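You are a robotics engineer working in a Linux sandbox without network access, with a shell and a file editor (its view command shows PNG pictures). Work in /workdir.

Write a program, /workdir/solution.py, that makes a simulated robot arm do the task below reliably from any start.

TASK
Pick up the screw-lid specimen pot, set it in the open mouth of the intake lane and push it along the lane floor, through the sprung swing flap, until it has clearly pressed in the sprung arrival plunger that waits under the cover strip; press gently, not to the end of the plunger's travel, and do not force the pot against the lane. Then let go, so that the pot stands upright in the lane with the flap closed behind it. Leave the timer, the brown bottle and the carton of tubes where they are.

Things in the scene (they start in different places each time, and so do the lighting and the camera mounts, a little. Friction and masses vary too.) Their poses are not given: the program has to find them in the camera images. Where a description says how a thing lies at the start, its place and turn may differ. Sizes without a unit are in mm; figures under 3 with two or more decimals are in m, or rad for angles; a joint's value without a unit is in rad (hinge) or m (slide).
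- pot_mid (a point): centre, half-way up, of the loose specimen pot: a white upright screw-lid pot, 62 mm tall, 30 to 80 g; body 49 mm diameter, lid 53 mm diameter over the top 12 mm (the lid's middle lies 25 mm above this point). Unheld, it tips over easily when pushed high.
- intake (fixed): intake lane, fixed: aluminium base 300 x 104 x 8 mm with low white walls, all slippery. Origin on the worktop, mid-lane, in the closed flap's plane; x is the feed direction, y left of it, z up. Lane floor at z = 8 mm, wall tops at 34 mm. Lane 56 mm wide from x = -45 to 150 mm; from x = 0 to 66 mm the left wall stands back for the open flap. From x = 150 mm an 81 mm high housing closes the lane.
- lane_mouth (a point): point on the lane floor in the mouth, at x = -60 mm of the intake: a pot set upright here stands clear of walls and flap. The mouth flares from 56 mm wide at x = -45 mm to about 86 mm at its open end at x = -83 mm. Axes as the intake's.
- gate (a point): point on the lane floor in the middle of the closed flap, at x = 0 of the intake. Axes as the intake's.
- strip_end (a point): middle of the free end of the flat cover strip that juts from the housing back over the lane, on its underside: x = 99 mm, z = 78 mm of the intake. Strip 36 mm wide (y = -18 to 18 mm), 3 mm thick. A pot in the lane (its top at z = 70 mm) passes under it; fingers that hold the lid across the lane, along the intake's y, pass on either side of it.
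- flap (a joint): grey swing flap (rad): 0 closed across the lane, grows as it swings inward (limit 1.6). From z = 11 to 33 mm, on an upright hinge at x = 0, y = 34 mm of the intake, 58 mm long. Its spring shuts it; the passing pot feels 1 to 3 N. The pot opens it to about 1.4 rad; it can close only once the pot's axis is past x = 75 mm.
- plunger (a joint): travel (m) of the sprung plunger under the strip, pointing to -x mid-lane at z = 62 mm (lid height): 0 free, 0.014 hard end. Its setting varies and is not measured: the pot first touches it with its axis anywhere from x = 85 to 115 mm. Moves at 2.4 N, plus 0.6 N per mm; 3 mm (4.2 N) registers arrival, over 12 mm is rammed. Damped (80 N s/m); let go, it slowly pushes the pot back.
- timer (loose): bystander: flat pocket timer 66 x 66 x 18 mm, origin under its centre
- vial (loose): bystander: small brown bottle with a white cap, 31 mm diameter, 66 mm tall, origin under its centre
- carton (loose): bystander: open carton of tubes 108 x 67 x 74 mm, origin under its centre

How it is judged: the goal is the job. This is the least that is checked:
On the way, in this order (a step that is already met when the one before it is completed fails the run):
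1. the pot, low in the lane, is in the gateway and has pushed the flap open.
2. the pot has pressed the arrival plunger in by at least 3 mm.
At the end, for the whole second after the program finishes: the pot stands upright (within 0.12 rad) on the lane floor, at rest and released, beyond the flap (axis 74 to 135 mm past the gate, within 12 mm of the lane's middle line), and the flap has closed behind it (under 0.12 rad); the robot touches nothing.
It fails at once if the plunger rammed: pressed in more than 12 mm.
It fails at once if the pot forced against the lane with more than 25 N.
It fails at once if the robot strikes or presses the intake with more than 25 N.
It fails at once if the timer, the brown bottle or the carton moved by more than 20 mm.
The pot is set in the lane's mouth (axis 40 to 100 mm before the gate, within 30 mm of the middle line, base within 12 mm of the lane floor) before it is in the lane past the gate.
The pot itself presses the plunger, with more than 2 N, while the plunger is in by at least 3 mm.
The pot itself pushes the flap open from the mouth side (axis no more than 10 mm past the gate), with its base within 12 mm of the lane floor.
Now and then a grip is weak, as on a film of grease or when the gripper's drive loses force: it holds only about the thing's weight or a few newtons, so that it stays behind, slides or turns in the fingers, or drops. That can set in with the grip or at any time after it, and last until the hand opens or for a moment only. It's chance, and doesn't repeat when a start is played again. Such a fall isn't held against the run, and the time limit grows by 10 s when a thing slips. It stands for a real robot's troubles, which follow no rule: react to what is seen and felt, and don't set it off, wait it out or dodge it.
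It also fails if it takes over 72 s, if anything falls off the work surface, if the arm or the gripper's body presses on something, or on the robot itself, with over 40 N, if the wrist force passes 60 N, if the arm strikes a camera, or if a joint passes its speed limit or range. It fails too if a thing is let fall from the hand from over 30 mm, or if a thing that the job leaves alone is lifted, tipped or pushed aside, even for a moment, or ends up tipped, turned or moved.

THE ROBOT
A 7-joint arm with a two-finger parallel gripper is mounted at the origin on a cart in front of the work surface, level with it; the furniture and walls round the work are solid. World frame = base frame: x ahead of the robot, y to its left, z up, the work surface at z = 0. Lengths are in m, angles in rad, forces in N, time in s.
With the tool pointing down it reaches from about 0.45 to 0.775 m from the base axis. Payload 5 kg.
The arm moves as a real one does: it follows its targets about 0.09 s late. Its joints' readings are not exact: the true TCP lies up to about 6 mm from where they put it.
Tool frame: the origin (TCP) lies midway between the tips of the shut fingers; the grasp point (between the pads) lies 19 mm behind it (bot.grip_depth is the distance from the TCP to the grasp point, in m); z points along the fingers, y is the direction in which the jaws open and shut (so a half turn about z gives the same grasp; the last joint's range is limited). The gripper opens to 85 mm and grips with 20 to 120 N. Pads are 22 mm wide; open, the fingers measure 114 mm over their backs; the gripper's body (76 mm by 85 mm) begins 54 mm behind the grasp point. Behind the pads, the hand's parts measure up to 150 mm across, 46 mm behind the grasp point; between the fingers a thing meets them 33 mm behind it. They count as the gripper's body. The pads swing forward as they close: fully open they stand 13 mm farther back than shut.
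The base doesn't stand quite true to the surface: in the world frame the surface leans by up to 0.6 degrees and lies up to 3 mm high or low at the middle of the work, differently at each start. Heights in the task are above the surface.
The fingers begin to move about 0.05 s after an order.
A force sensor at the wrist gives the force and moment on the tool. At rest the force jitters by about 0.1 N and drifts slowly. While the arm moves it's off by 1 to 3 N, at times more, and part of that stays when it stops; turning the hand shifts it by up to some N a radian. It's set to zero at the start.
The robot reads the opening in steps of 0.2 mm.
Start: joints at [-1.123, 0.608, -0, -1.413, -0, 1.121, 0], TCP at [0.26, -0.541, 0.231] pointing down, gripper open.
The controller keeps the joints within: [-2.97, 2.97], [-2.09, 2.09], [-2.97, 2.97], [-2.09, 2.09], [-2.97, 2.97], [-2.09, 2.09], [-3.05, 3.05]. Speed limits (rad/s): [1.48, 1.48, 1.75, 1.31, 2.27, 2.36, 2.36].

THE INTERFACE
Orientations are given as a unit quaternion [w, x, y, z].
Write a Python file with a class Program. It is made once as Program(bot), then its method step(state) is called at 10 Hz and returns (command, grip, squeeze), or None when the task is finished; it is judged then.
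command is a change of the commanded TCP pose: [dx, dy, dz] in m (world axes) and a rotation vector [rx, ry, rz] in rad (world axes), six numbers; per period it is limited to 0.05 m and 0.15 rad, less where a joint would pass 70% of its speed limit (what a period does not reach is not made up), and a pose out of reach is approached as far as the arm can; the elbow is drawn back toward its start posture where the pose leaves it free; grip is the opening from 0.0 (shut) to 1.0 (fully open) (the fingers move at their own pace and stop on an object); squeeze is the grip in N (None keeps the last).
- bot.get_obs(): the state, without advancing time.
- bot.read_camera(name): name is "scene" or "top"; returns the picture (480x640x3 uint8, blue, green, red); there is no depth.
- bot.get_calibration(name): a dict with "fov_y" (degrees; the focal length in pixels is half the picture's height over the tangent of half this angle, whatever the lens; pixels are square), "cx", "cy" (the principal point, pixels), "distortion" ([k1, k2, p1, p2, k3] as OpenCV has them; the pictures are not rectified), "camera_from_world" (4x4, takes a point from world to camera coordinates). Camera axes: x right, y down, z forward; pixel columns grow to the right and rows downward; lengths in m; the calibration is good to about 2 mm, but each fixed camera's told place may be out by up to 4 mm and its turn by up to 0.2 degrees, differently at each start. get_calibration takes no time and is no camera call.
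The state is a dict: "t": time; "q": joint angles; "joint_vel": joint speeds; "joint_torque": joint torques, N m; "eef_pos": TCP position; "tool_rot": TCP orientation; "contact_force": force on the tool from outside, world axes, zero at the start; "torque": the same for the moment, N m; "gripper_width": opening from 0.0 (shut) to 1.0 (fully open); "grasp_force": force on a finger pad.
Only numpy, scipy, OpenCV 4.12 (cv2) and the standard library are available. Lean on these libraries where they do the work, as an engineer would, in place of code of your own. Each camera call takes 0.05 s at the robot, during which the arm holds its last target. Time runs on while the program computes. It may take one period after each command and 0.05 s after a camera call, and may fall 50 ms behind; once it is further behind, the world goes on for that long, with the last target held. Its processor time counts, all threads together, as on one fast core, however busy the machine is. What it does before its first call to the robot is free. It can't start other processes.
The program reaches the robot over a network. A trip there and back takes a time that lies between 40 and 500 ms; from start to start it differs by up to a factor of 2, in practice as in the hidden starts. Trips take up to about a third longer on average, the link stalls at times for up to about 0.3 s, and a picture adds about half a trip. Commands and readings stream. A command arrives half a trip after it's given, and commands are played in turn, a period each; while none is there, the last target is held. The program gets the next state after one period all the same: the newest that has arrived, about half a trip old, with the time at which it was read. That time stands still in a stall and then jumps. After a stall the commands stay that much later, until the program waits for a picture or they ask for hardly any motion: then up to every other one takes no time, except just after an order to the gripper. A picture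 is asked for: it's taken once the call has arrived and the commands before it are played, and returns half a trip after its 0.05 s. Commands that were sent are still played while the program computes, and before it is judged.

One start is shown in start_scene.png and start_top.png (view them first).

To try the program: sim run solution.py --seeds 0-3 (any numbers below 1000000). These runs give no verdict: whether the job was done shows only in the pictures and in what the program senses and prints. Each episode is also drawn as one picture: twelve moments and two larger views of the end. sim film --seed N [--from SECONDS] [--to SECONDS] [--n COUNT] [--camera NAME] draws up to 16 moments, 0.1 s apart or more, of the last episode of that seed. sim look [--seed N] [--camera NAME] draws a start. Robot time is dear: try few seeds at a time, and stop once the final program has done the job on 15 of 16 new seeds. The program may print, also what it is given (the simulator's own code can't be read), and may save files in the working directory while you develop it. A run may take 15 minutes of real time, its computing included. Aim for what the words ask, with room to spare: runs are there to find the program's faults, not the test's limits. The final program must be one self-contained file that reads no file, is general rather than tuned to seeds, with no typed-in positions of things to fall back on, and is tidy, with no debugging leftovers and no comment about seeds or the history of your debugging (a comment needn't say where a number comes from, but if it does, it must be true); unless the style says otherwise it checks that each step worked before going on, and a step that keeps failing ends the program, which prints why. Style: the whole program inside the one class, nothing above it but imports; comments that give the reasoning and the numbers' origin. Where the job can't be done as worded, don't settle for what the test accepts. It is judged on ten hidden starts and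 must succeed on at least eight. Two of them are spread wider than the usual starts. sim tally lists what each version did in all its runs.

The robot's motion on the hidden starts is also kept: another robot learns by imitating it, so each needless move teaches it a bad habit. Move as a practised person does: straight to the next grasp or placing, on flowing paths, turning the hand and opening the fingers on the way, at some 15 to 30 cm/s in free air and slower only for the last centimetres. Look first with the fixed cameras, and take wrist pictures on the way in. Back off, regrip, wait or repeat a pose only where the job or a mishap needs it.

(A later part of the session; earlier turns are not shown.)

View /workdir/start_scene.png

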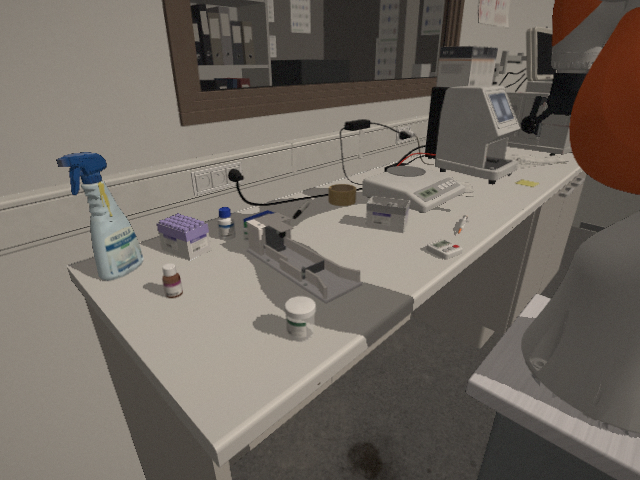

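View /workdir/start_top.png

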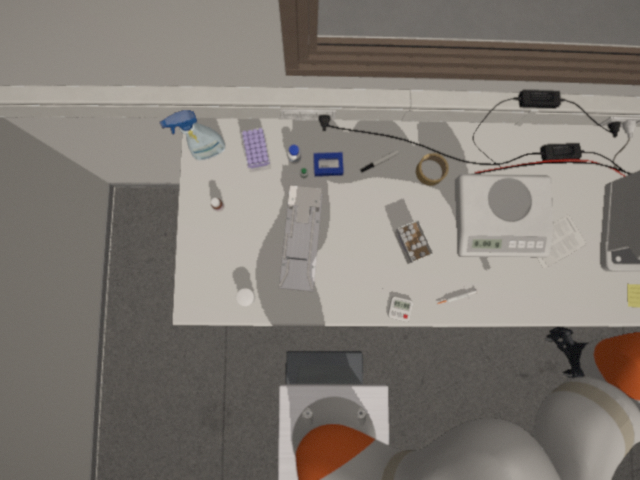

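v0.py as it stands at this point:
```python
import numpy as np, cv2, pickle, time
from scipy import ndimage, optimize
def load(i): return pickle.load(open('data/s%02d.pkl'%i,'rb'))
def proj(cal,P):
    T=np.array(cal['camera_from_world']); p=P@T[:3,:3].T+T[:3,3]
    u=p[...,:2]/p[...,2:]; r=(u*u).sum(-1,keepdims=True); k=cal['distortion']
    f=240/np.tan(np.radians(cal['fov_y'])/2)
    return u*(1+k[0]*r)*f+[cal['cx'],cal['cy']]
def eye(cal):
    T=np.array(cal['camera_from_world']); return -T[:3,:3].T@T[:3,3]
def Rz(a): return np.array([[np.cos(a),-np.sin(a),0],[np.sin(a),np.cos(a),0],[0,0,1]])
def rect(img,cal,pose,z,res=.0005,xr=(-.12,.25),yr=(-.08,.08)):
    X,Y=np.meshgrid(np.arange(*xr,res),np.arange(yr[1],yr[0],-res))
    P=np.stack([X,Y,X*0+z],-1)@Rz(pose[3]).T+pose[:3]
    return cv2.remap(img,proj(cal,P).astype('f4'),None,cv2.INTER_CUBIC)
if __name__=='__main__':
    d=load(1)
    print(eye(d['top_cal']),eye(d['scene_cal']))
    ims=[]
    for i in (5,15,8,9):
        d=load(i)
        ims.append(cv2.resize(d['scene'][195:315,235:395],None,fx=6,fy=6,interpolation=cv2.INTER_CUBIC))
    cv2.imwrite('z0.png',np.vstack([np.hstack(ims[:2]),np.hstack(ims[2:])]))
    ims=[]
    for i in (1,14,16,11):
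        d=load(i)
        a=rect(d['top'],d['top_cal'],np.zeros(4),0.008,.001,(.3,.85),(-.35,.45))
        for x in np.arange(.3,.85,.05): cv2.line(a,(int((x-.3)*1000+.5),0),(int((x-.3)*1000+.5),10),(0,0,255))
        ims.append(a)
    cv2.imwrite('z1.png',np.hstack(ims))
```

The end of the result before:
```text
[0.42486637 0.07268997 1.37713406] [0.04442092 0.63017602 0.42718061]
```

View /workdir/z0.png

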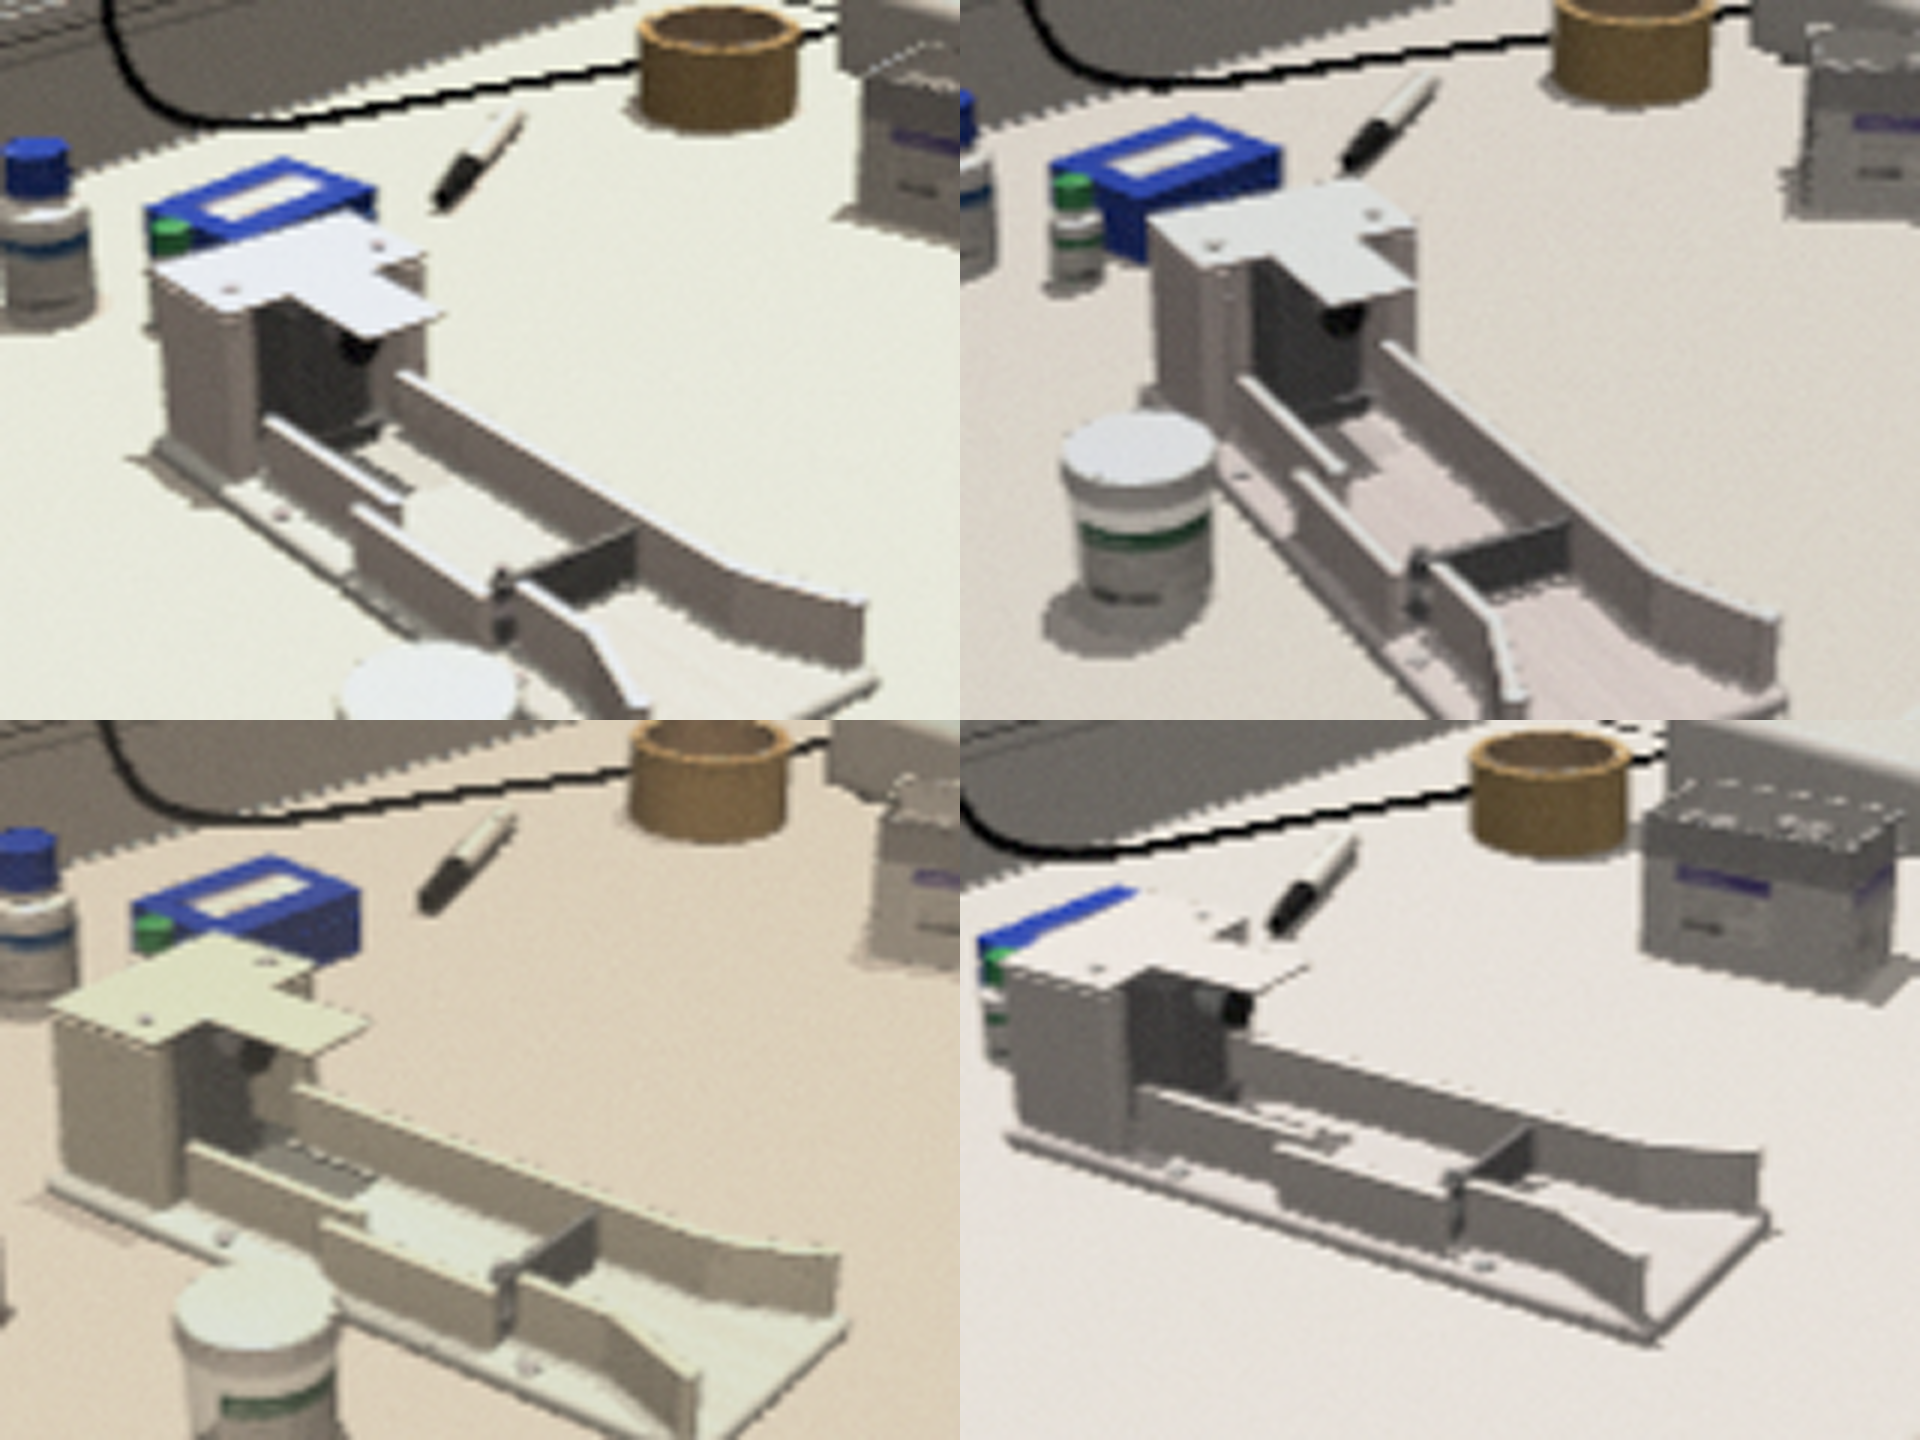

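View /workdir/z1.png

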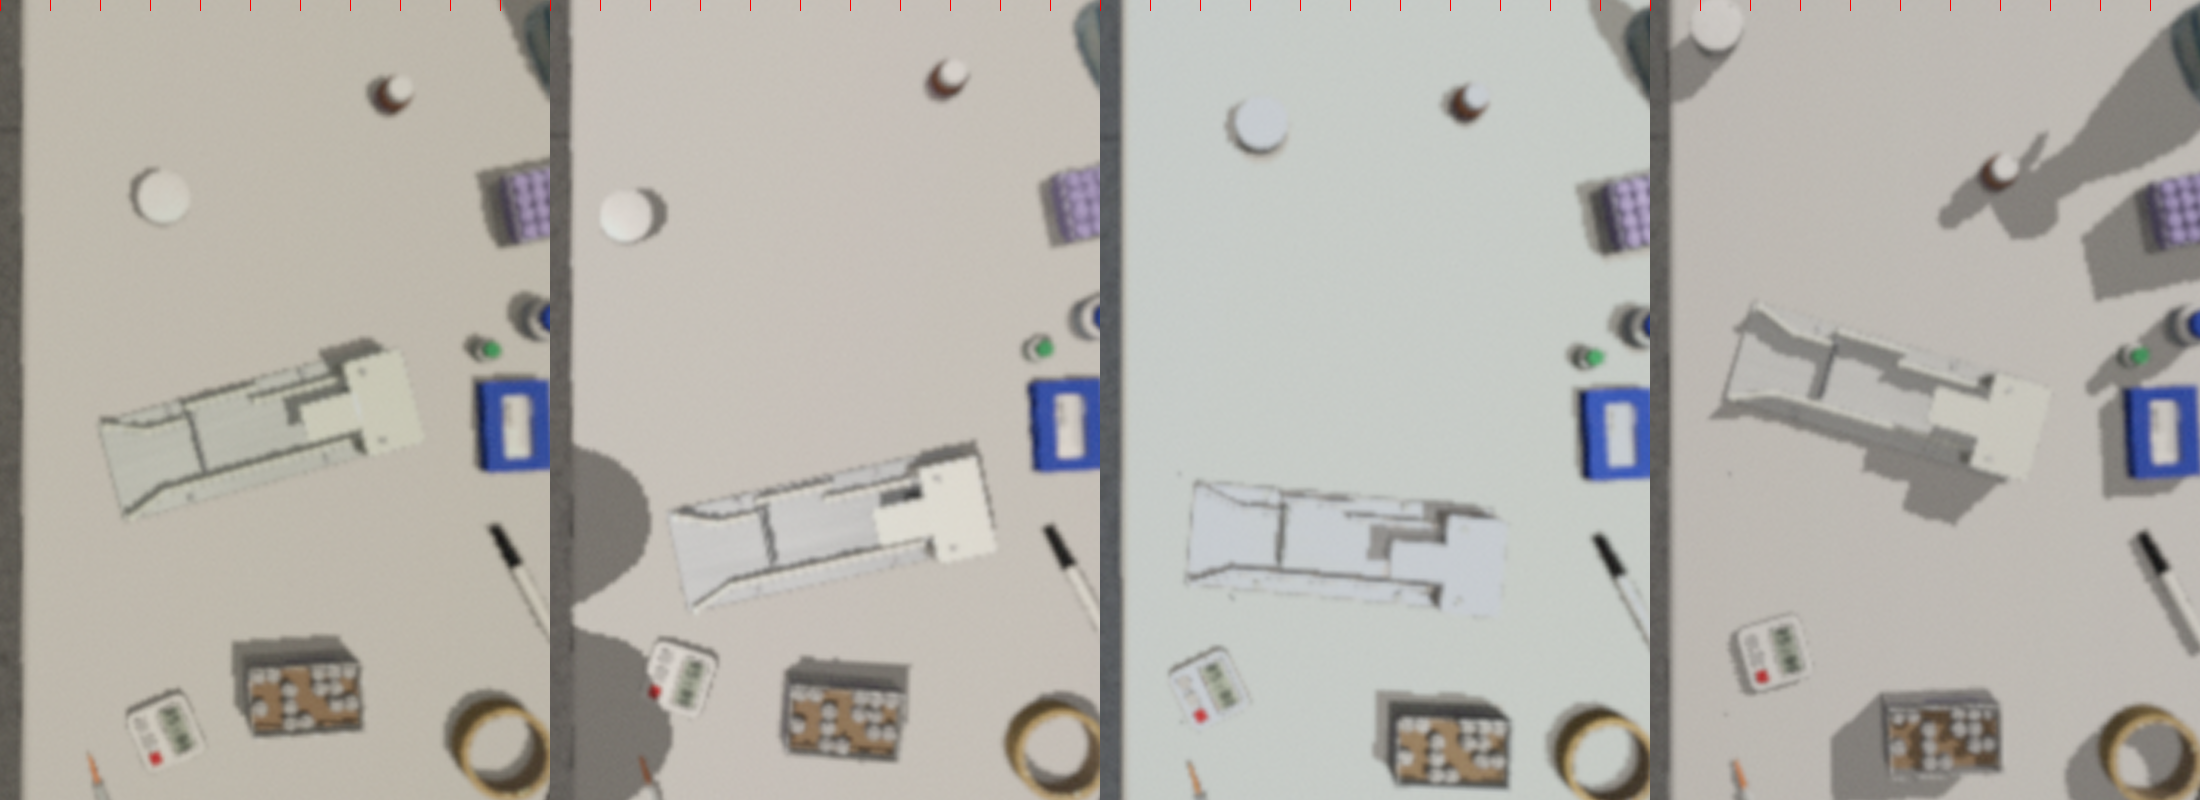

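```bash
cd /workdir; cat > v1.py <<'E'
from v0 import *
G=dict(t=4,bx0=-87,hx1=207,hy=50,ry=45,ax=-6,fx=-83,fy=43,rx0=2,rx1=66,lx=66,cx0=150,cy=51,cx1=209)
def solids(g):
    t=g['t']
    def box(x0,x1,y0,y1,z0,z1): return ([(x0,y0),(x1,y0),(x1,y1),(x0,y1)],z0,z1)
    fx,fy=g['fx'],g['fy']
    S=[box(g['bx0'],g['bx0']+300,-52,52,0,8),box(-45,150,-28-t,-28,8,34),box(-45,g['ax'],28,28+t,8,34),
       box(g['rx0'],g['rx1'],g['ry'],g['ry']+t,8,34),box(g['lx'],150,28,28+t,8,34),
       ([(fx,fy),(-45,28),(-45,28+t),(fx+.37*t,fy+.93*t)],8,34),([(fx+.37*t,-fy-.93*t),(-45,-28-t),(-45,-28),(fx,-fy)],8,34),
       box(150,g['hx1'],-g['hy'],g['hy'],8,78),box(g['cx0'],g['cx1'],-g['cy'],g['cy'],78,81),box(99,g['cx0'],-18,18,78,81),box(-1.5,1.5,-24,34,11,33)]
    return S
def planes(S):
    out=[]
    for poly,z0,z1 in S:
        p=np.array(poly,float); e=np.roll(p,-1,0)-p; n=np.c_[e[:,1],-e[:,0]]; n/=np.linalg.norm(n,axis=1)[:,None]
        out.append(np.r_[np.c_[n,np.zeros(4),(n*p).sum(1)],[[0,0,1,z1],[0,0,-1,-z0]]])
    return np.array(out)
def edges(S,step,counts=None):
    P=[];T=[];C=[];k=0
    for poly,z0,z1 in S:
        for a,b in zip(poly,poly[1:]+poly[:1]):
            for u,v in(((*a,z0),(*b,z0)),((*a,z1),(*b,z1)),((*a,z0),(*a,z1))):
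                u=np.array(u,float);v=np.array(v,float);L=np.linalg.norm(v-u)
                n=(int(L/step) if L>12 else 0) if counts is None else counts[k]
                k+=1;C.append(n)
                for s in (np.arange(n)+.5)/max(n,1): P.append(u+s*(v-u));T.append((v-u)/L)
    return np.array(P),np.array(T),C
def visible(P,e,PL):
    d=e-P; d/=np.linalg.norm(d,axis=1)[:,None]
    num=(PL[...,3]-.05)[None]-np.einsum('sfk,pk->psf',PL[...,:3],P); den=np.einsum('sfk,pk->psf',PL[...,:3],d)
    t=num/np.where(abs(den)<1e-9,1e-9,den)
    lo=np.where(den<0,t,0).max(2).clip(0); hi=np.where(den>=0,t,1e9).min(2)
    return ~(hi>lo).any(1)
def tensor(img,sig):
    L=cv2.GaussianBlur(np.log(img.astype('f4')+10),(0,0),sig)
    gx=cv2.Sobel(L,-1,1,0,scale=1/8);gy=cv2.Sobel(L,-1,0,1,scale=1/8)
    return np.dstack([(gx*gx).mean(2),(gx*gy).mean(2),(gy*gy).mean(2)])
def chans(img,sig,soft,blur):
    J=tensor(img,sig); tr=J[...,0]+J[...,2]
    c=(J[...,0]-J[...,2])/(tr+soft**2); s=2*J[...,1]/(tr+soft**2)
    return cv2.GaussianBlur(np.dstack([c,s]),(0,0),blur)
def samp(A,uv):
    sh=uv.shape[:-1]; uv=uv.reshape(-1,sh[-1],2).astype('f4')
    return cv2.remap(A,uv,None,cv2.INTER_LINEAR).reshape(*sh,-1)
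def local(cal,pose): return (eye(cal)-pose[:3])@Rz(pose[3])*1000
def normals(cal,W,T):
    uv=proj(cal,W); t=proj(cal,W+T*1e-3)-uv; l=np.linalg.norm(t,axis=-1,keepdims=True); t/=l
    return uv,np.stack([-t[...,1],t[...,0]],-1),l[...,0]
def search(d):
    S=solids(G);PL=planes(S);P,T,_=edges(S,12)
    xs=np.arange(.42,.66,.005);ys=np.arange(-.25,.3,.005)
    XY=np.stack(np.meshgrid(xs,ys,[0.],indexing='ij'),-1).reshape(-1,3)
    best=[]
    F={c:chans(d[c],.8,.012,1.2) for c in('top','scene')}
    for a in np.radians(np.arange(-40,41,2.5)):
        sc=0
        for c in F:
            cal=d[c+'_cal'];pose=np.array([.52,0,0,a]);v=visible(P,local(cal,pose),PL)
            W=P[v]@Rz(a).T/1000;TT=T[v]@Rz(a).T
            _,n,_=normals(cal,W+pose[:3],TT)
            uv=proj(cal,XY[:,None]+W)
            f=samp(F[c],uv)
            sc=sc+(f[...,0]*(n[:,0]**2-n[:,1]**2)+f[...,1]*2*n[:,0]*n[:,1]).mean(1)
        i=sc.argmax();best.append((sc[i],*XY[i],a))
    best.sort(reverse=True)
    return np.array(best)
def draw(d,pose,g,c,k=6):
    S=solids(g);P,T,_=edges(S,2.5);cal=d[c+'_cal'];v=visible(P,local(cal,pose),planes(S))
    uv=proj(cal,P[v]@Rz(pose[3]).T/1000+pose[:3]); m=((uv.max(0)+uv.min(0))/2).astype(int)
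    w=80 if c=='scene' else 35;h=60
    o=m-[w,h];im=cv2.resize(d[c][o[1]:o[1]+2*h,o[0]:o[0]+2*w],None,fx=k,fy=k,interpolation=cv2.INTER_CUBIC)
    for p in (uv-o+.5)*k: cv2.circle(im,(int(p[0]),int(p[1])),1 if k>4 else 0,(0,0,255),-1)
    return im
if __name__=='__main__':
    R=[];ims=[]
    for i in range(24):
        d=load(i);b=search(d);R.append(b[0,1:]);print(i,b[0].round(3),[x for x in b[:,0].round(2)[1:6]])
        ims.append(np.hstack([draw(d,b[0,1:],G,c,2) for c in('top','scene')]))
    np.save('coarse.npy',R)
    cv2.imwrite('z0.png',np.vstack([np.hstack(ims[i:i+4]) for i in range(0,24,4)]))
E
time python3 v1.py
```

View /workdir/z0.png

```text
0 [ 0.855  0.485 -0.095  0.    -0.305] [np.float64(0.82), np.float64(0.79), np.float64(0.72), np.float64(0.68), np.float64(0.61)]
1 [1.016 0.495 0.005 0.    0.262] [np.float64(0.98), np.float64(0.95), np.float64(0.88), np.float64(0.83), np.float64(0.74)]
2 [ 0.749  0.525  0.08   0.    -0.262] [np.float64(0.74), np.float64(0.7), np.float64(0.68), np.float64(0.61), np.float64(0.6)]
3 [ 0.904  0.535 -0.04   0.     0.044] [np.float64(0.89), np.float64(0.83), np.float64(0.82), np.float64(0.71), np.float64(0.7)]
4 [ 0.824  0.525 -0.035  0.    -0.262] [np.float64(0.8), np.float64(0.76), np.float64(0.68), np.float64(0.64), np.float64(0.56)]
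5 [ 0.856  0.485  0.155  0.    -0.131] [np.float64(0.81), np.float64(0.79), np.float64(0.69), np.float64(0.68), np.float64(0.55)]
6 [ 0.754  0.505  0.015  0.    -0.087] [np.float64(0.75), np.float64(0.7), np.float64(0.65), np.float64(0.59), np.float64(0.53)]
7 [ 0.821  0.515  0.095  0.    -0.175] [np.float64(0.78), np.float64(0.78), np.float64(0.65), np.float64(0.62), np.float64(0.51)]
8 [0.89  0.49  0.13  0.    0.175] [np.float64(0.87), np.float64(0.82), np.float64(0.73), np.float64(0.69), np.float64(0.58)]
9 [0.84  0.515 0.07  0.    0.175] [np.float64(0.8), np.float64(0.75), np.float64(0.71), np.float64(0.64), np.float64(0.56)]
10 [ 0.989  0.49   0.03   0.    -0.218] [np.float64(0.95), np.float64(0.95), np.float64(0.83), np.float64(0.8), np.float64(0.66)]
11 [ 0.814  0.475  0.075  0.    -0.262] [np.float64(0.81), np.float64(0.75), np.float64(0.66), np.float64(0.64), np.float64(0.58)]
12 [ 0.903  0.485  0.15   0.    -0.218] [np.float64(0.89), np.float64(0.83), np.float64(0.79), np.float64(0.68), np.float64(0.63)]
13 [ 0.898  0.52   0.14   0.    -0.131] [np.float64(0.87), np.float64(0.79), np.float64(0.79), np.float64(0.64), np.float64(0.63)]
14 [ 1.048  0.515 -0.09   0.     0.218] [np.float64(1.0), np.float64(0.95), np.float64(0.91), np.float64(0.83), np.float64(0.77)]
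15 [ 0.829  0.45   0.16   0.    -0.305] [np.float64(0.8), np.float64(0.77), np.float64(0.72), np.float64(0.62), np.float64(0.57)]
16 [ 1.025  0.48  -0.085  0.    -0.087] [np.float64(0.98), np.float64(0.93), np.float64(0.87), np.float64(0.76), np.float64(0.7)]
17 [ 0.95   0.54  -0.085  0.    -0.087] [np.float64(0.92), np.float64(0.88), np.float64(0.8), np.float64(0.75), np.float64(0.65)]
18 [ 0.924  0.53   0.08   0.    -0.262] [np.float64(0.87), np.float64(0.87), np.float64(0.71), np.float64(0.7), np.float64(0.57)]
19 [ 0.987  0.505 -0.005  0.    -0.262] [np.float64(0.96), np.float64(0.92), np.float64(0.8), np.float64(0.76), np.float64(0.64)]
20 [0.871 0.525 0.065 0.    0.   ] [np.float64(0.84), np.float64(0.83), np.float64(0.71), np.float64(0.69), np.float64(0.59)]
21 [ 0.877  0.53   0.06   0.    -0.262] [np.float64(0.85), np.float64(0.81), np.float64(0.76), np.float64(0.71), np.float64(0.67)]
22 [ 0.854  0.47  -0.105  0.     0.087] [np.float64(0.83), np.float64(0.83), np.float64(0.75), np.float64(0.73), np.float64(0.68)]
23 [ 0.928  0.49  -0.045  0.    -0.218] [np.float64(0.92), np.float64(0.85), np.float64(0.78), np.float64(0.73), np.float64(0.64)]

real	10m57.573s
user	8m20.125s
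sys	2m53.796s
```

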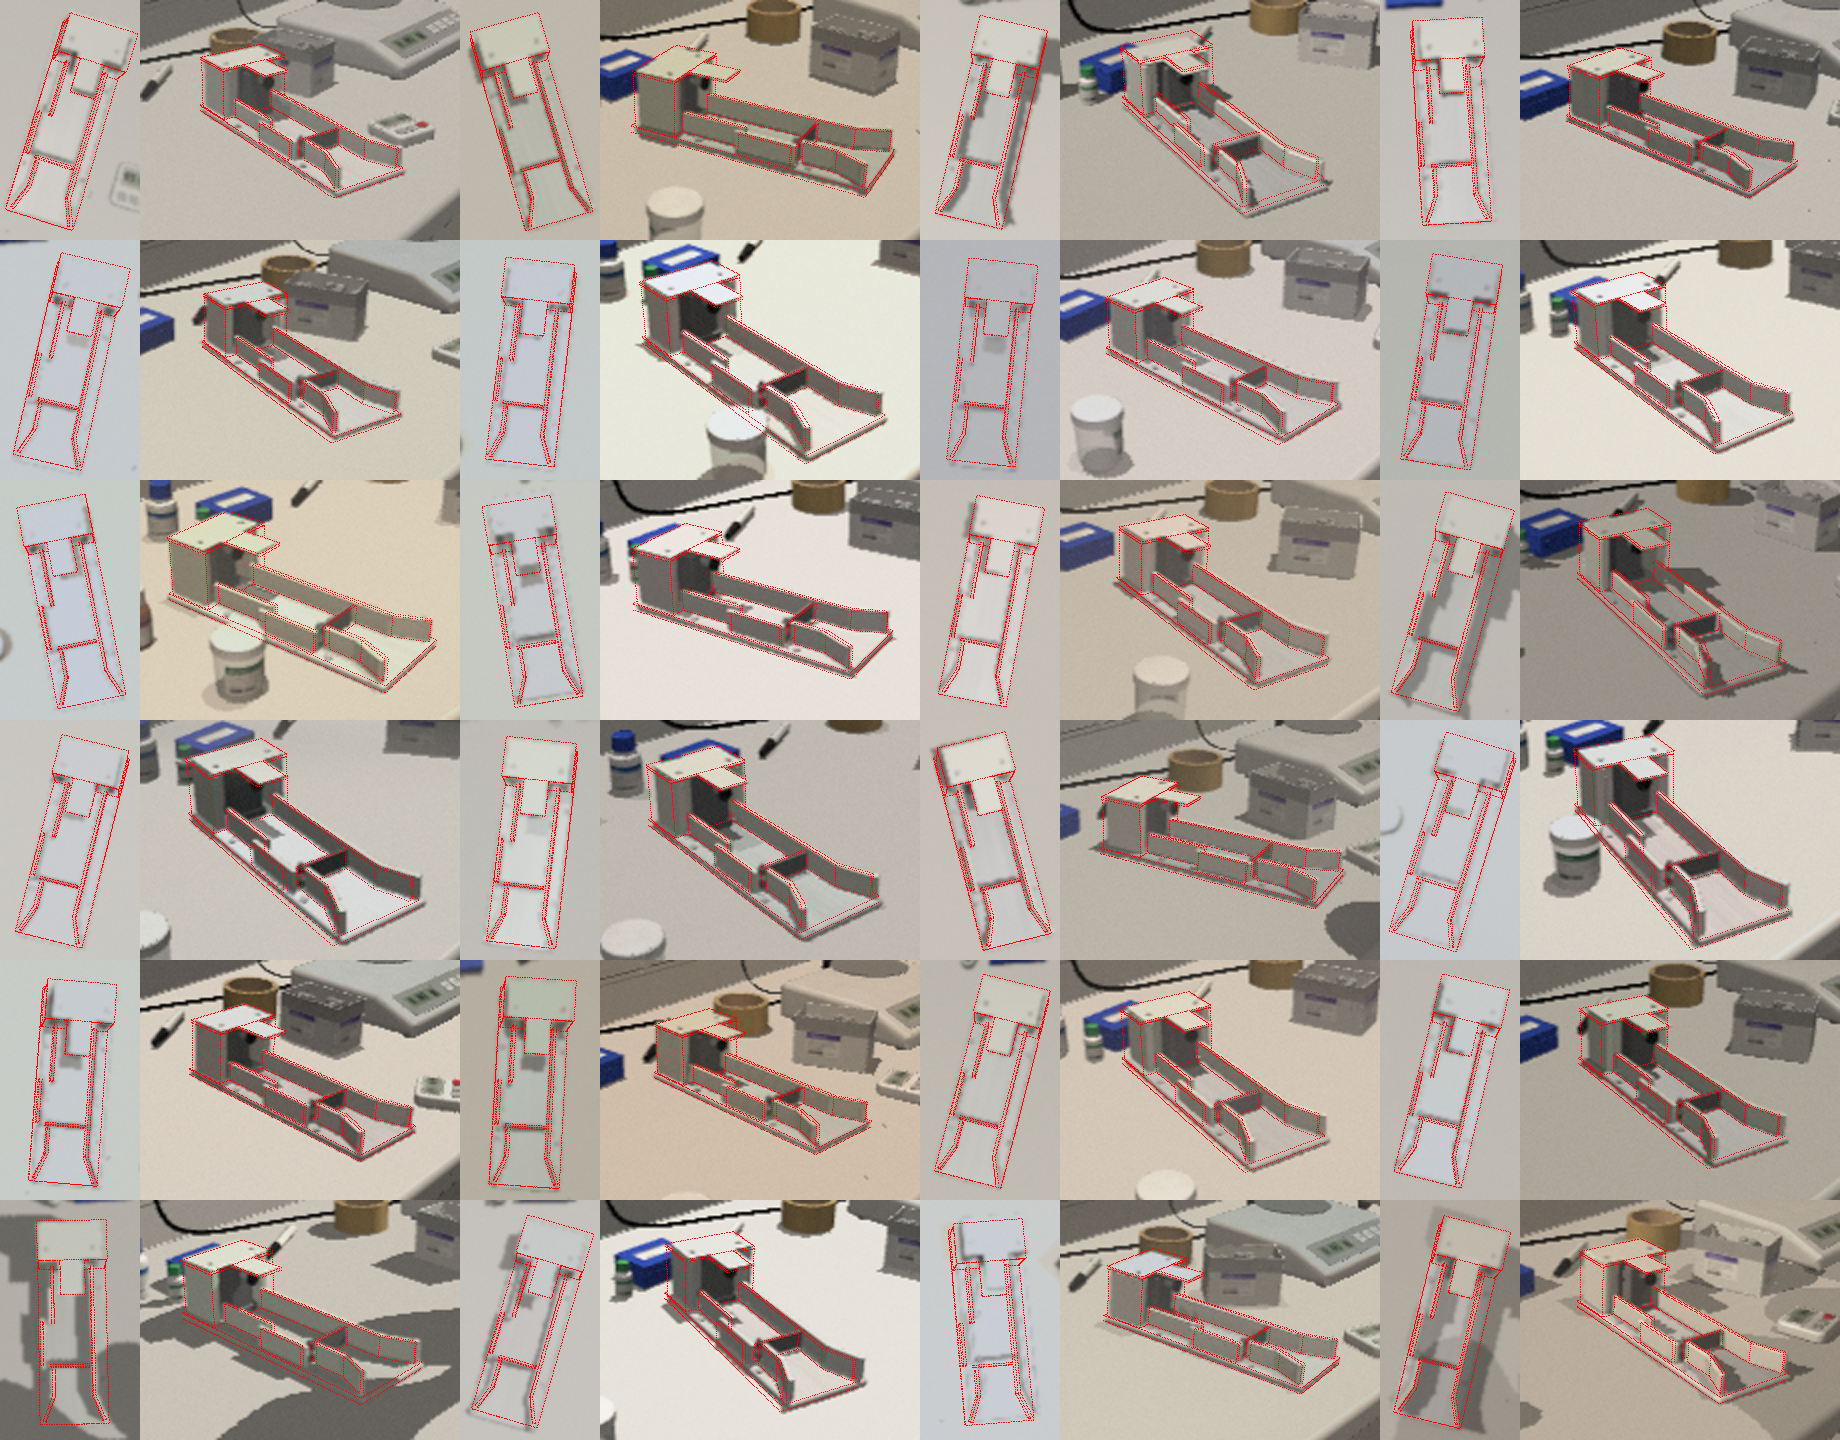

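```bash
cd /workdir; cat > v2.py <<'E'
import os; os.environ['OMP_NUM_THREADS']='1'; os.environ['OPENBLAS_NUM_THREADS']='1'
from v1 import *
cv2.setNumThreads(1)
def grads(img,sig):
    L=cv2.GaussianBlur(np.log(img.astype('f4')+10),(0,0),sig)
    gx=cv2.Sobel(L,-1,1,0,scale=1/8);gy=cv2.Sobel(L,-1,0,1,scale=1/8)
    return np.dstack([(gx*gx).mean(2),(gx*gy).mean(2),(gy*gy).mean(2)])
def s3(J,uv):
    return np.stack([ndimage.map_coordinates(J[...,k],[uv[:,1],uv[:,0]],order=1) for k in range(3)],1)
def score(J,cal,pose,P,T):
    R=Rz(pose[3]);uv,n,l=normals(cal,P@R.T/1000+pose[:3],T@R.T)
    j=s3(J,uv);e=np.sqrt(np.maximum(j[:,0]*n[:,0]**2+2*j[:,1]*n[:,0]*n[:,1]+j[:,2]*n[:,1]**2,0))
    return (np.log1p(e/.02)*l).sum()/l.sum()
def fit(J,cal,pose,P,T):
    sc=np.array([.001,.001,0,.005])
    f=lambda u:-score(J,cal,pose+np.array([u[0],u[1],0,u[2]])*sc,P,T)
    best=None
    for s in([0,0,0],[3,-3,0],[-3,3,0],[3,3,0],[-3,-3,0]):
        r=optimize.minimize(f,s,method='Nelder-Mead',options=dict(initial_simplex=np.array(s)+np.r_[[[0,0,0]],2*np.eye(3)],xatol=.05,fatol=1e-3))
        if best is None or r.fun<best.fun: best=r
    u=best.x
    return pose+np.array([u[0],u[1],0,u[2]])*sc,-best.fun
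if __name__=='__main__':
    D=[load(i) for i in range(24)];R=np.load('coarse.npy');cams=('top','scene')
    J={(i,c):grads(D[i][c],.6) for i in range(24) for c in cams}
    PO={(i,c):R[i] for i in range(24) for c in cams};g=dict(G)
    for it in range(3):
        S=solids(g);P,T,C=edges(S,4);V={}
        for (i,c) in PO:
            cal=D[i][c+'_cal'];v=V[i,c]=visible(P,local(cal,PO[i,c]),planes(S))
            PO[i,c],s=fit(J[i,c],cal,PO[i,c],P[v],T[v])
        df=np.array([PO[i,'scene']-PO[i,'top'] for i in range(24)])*1000;print(df.mean(0).round(1),df.std(0).round(1))
        for k in g:
            if k in('lx',):pass
            vals=g[k]+np.arange(-4,4.1,.5)*(.4 if k=='t' else 1);ss=[]
            for x in vals:
                P,T,_=edges(solids({**g,k:x}),4,C)
                ss.append(sum(score(J[i,c],D[i][c+'_cal'],PO[i,c],P[V[i,c]],T[V[i,c]]) for i,c in PO))
            if k not in('t','fx','fy','lx'): g[k]=float(vals[np.argmax(ss)])
            print(k,vals[np.argmax(ss)],end='; ')
        print()
    print(df.round(1));pickle.dump((g,PO),open('fit.pkl','wb'))
    cv2.imwrite('z0.png',np.vstack([np.hstack([draw(D[i],PO[i,c],g,c,5) for i in ii for c in cams]) for ii in((5,9),(2,14))]))
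E
time python3 v2.py
```

View /workdir/z0.png

```text
[-2.5  0.4  0.  -4.1] [ 5.7  6.1  0.  21.9]
t 2.4; bx0 -88.5; hx1 203.0; hy 46.0; ry 43.0; ax -4.5; fx -85.5; fy 45.5; rx0 -2.0; rx1 69.5; lx 70.0; cx0 150.5; cy 47.0; cx1 205.5; 
[-2.5 -0.   0.   2.5] [ 5.4  5.9  0.  16.4]
t 2.4; bx0 -89.5; hx1 204.5; hy 44.0; ry 42.5; ax -4.5; fx -86.0; fy 45.5; rx0 -5.0; rx1 69.5; lx 70.0; cx0 150.0; cy 45.5; cx1 205.5; 
[-2.7  0.2  0.   3.4] [ 5.1  5.9  0.  16.5]
t 2.4; bx0 -90.0; hx1 206.5; hy 43.5; ry 42.5; ax -4.5; fx -86.5; fy 45.5; rx0 -5.0; rx1 69.0; lx 69.5; cx0 149.5; cy 45.0; cx1 204.5; 
[[ -6.9   3.7   0.  -12.1]
 [ -0.7   0.5   0.    9.8]
 [-12.8  12.8   0.  -11. ]
 [ -3.2   5.    0.   -3.5]
 [  6.7  -8.7   0.   21.6]
 [  1.7  -1.8   0.   13.9]
 [  3.5  -5.1   0.    5.4]
 [ -7.4   5.7   0.  -13.6]
 [  2.    5.4   0.  -19.4]
 [-12.3  -0.8   0.   13.4]
 [ -0.8  -4.1   0.   31.5]
 [ -2.    7.4   0.    1.8]
 [ -3.3  -6.3   0.    2.2]
 [ -5.9  -3.    0.   17.2]
 [ -0.4  -1.9   0.  -13.3]
 [ -6.2   7.1   0.  -18.8]
 [ -2.8   4.5   0.    3. ]
 [  3.7  -0.    0.   23.5]
 [ -4.9   1.    0.  -22.4]
 [ -6.6  -2.5   0.    7.8]
 [  3.8  -7.5   0.   19.1]
 [ -1.1 -12.5   0.   37.8]
 [-10.4   7.6   0.    4. ]
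 [  0.8  -1.1   0.  -16.8]]

real	1m43.240s
user	1m39.697s
sys	0m1.199s
```

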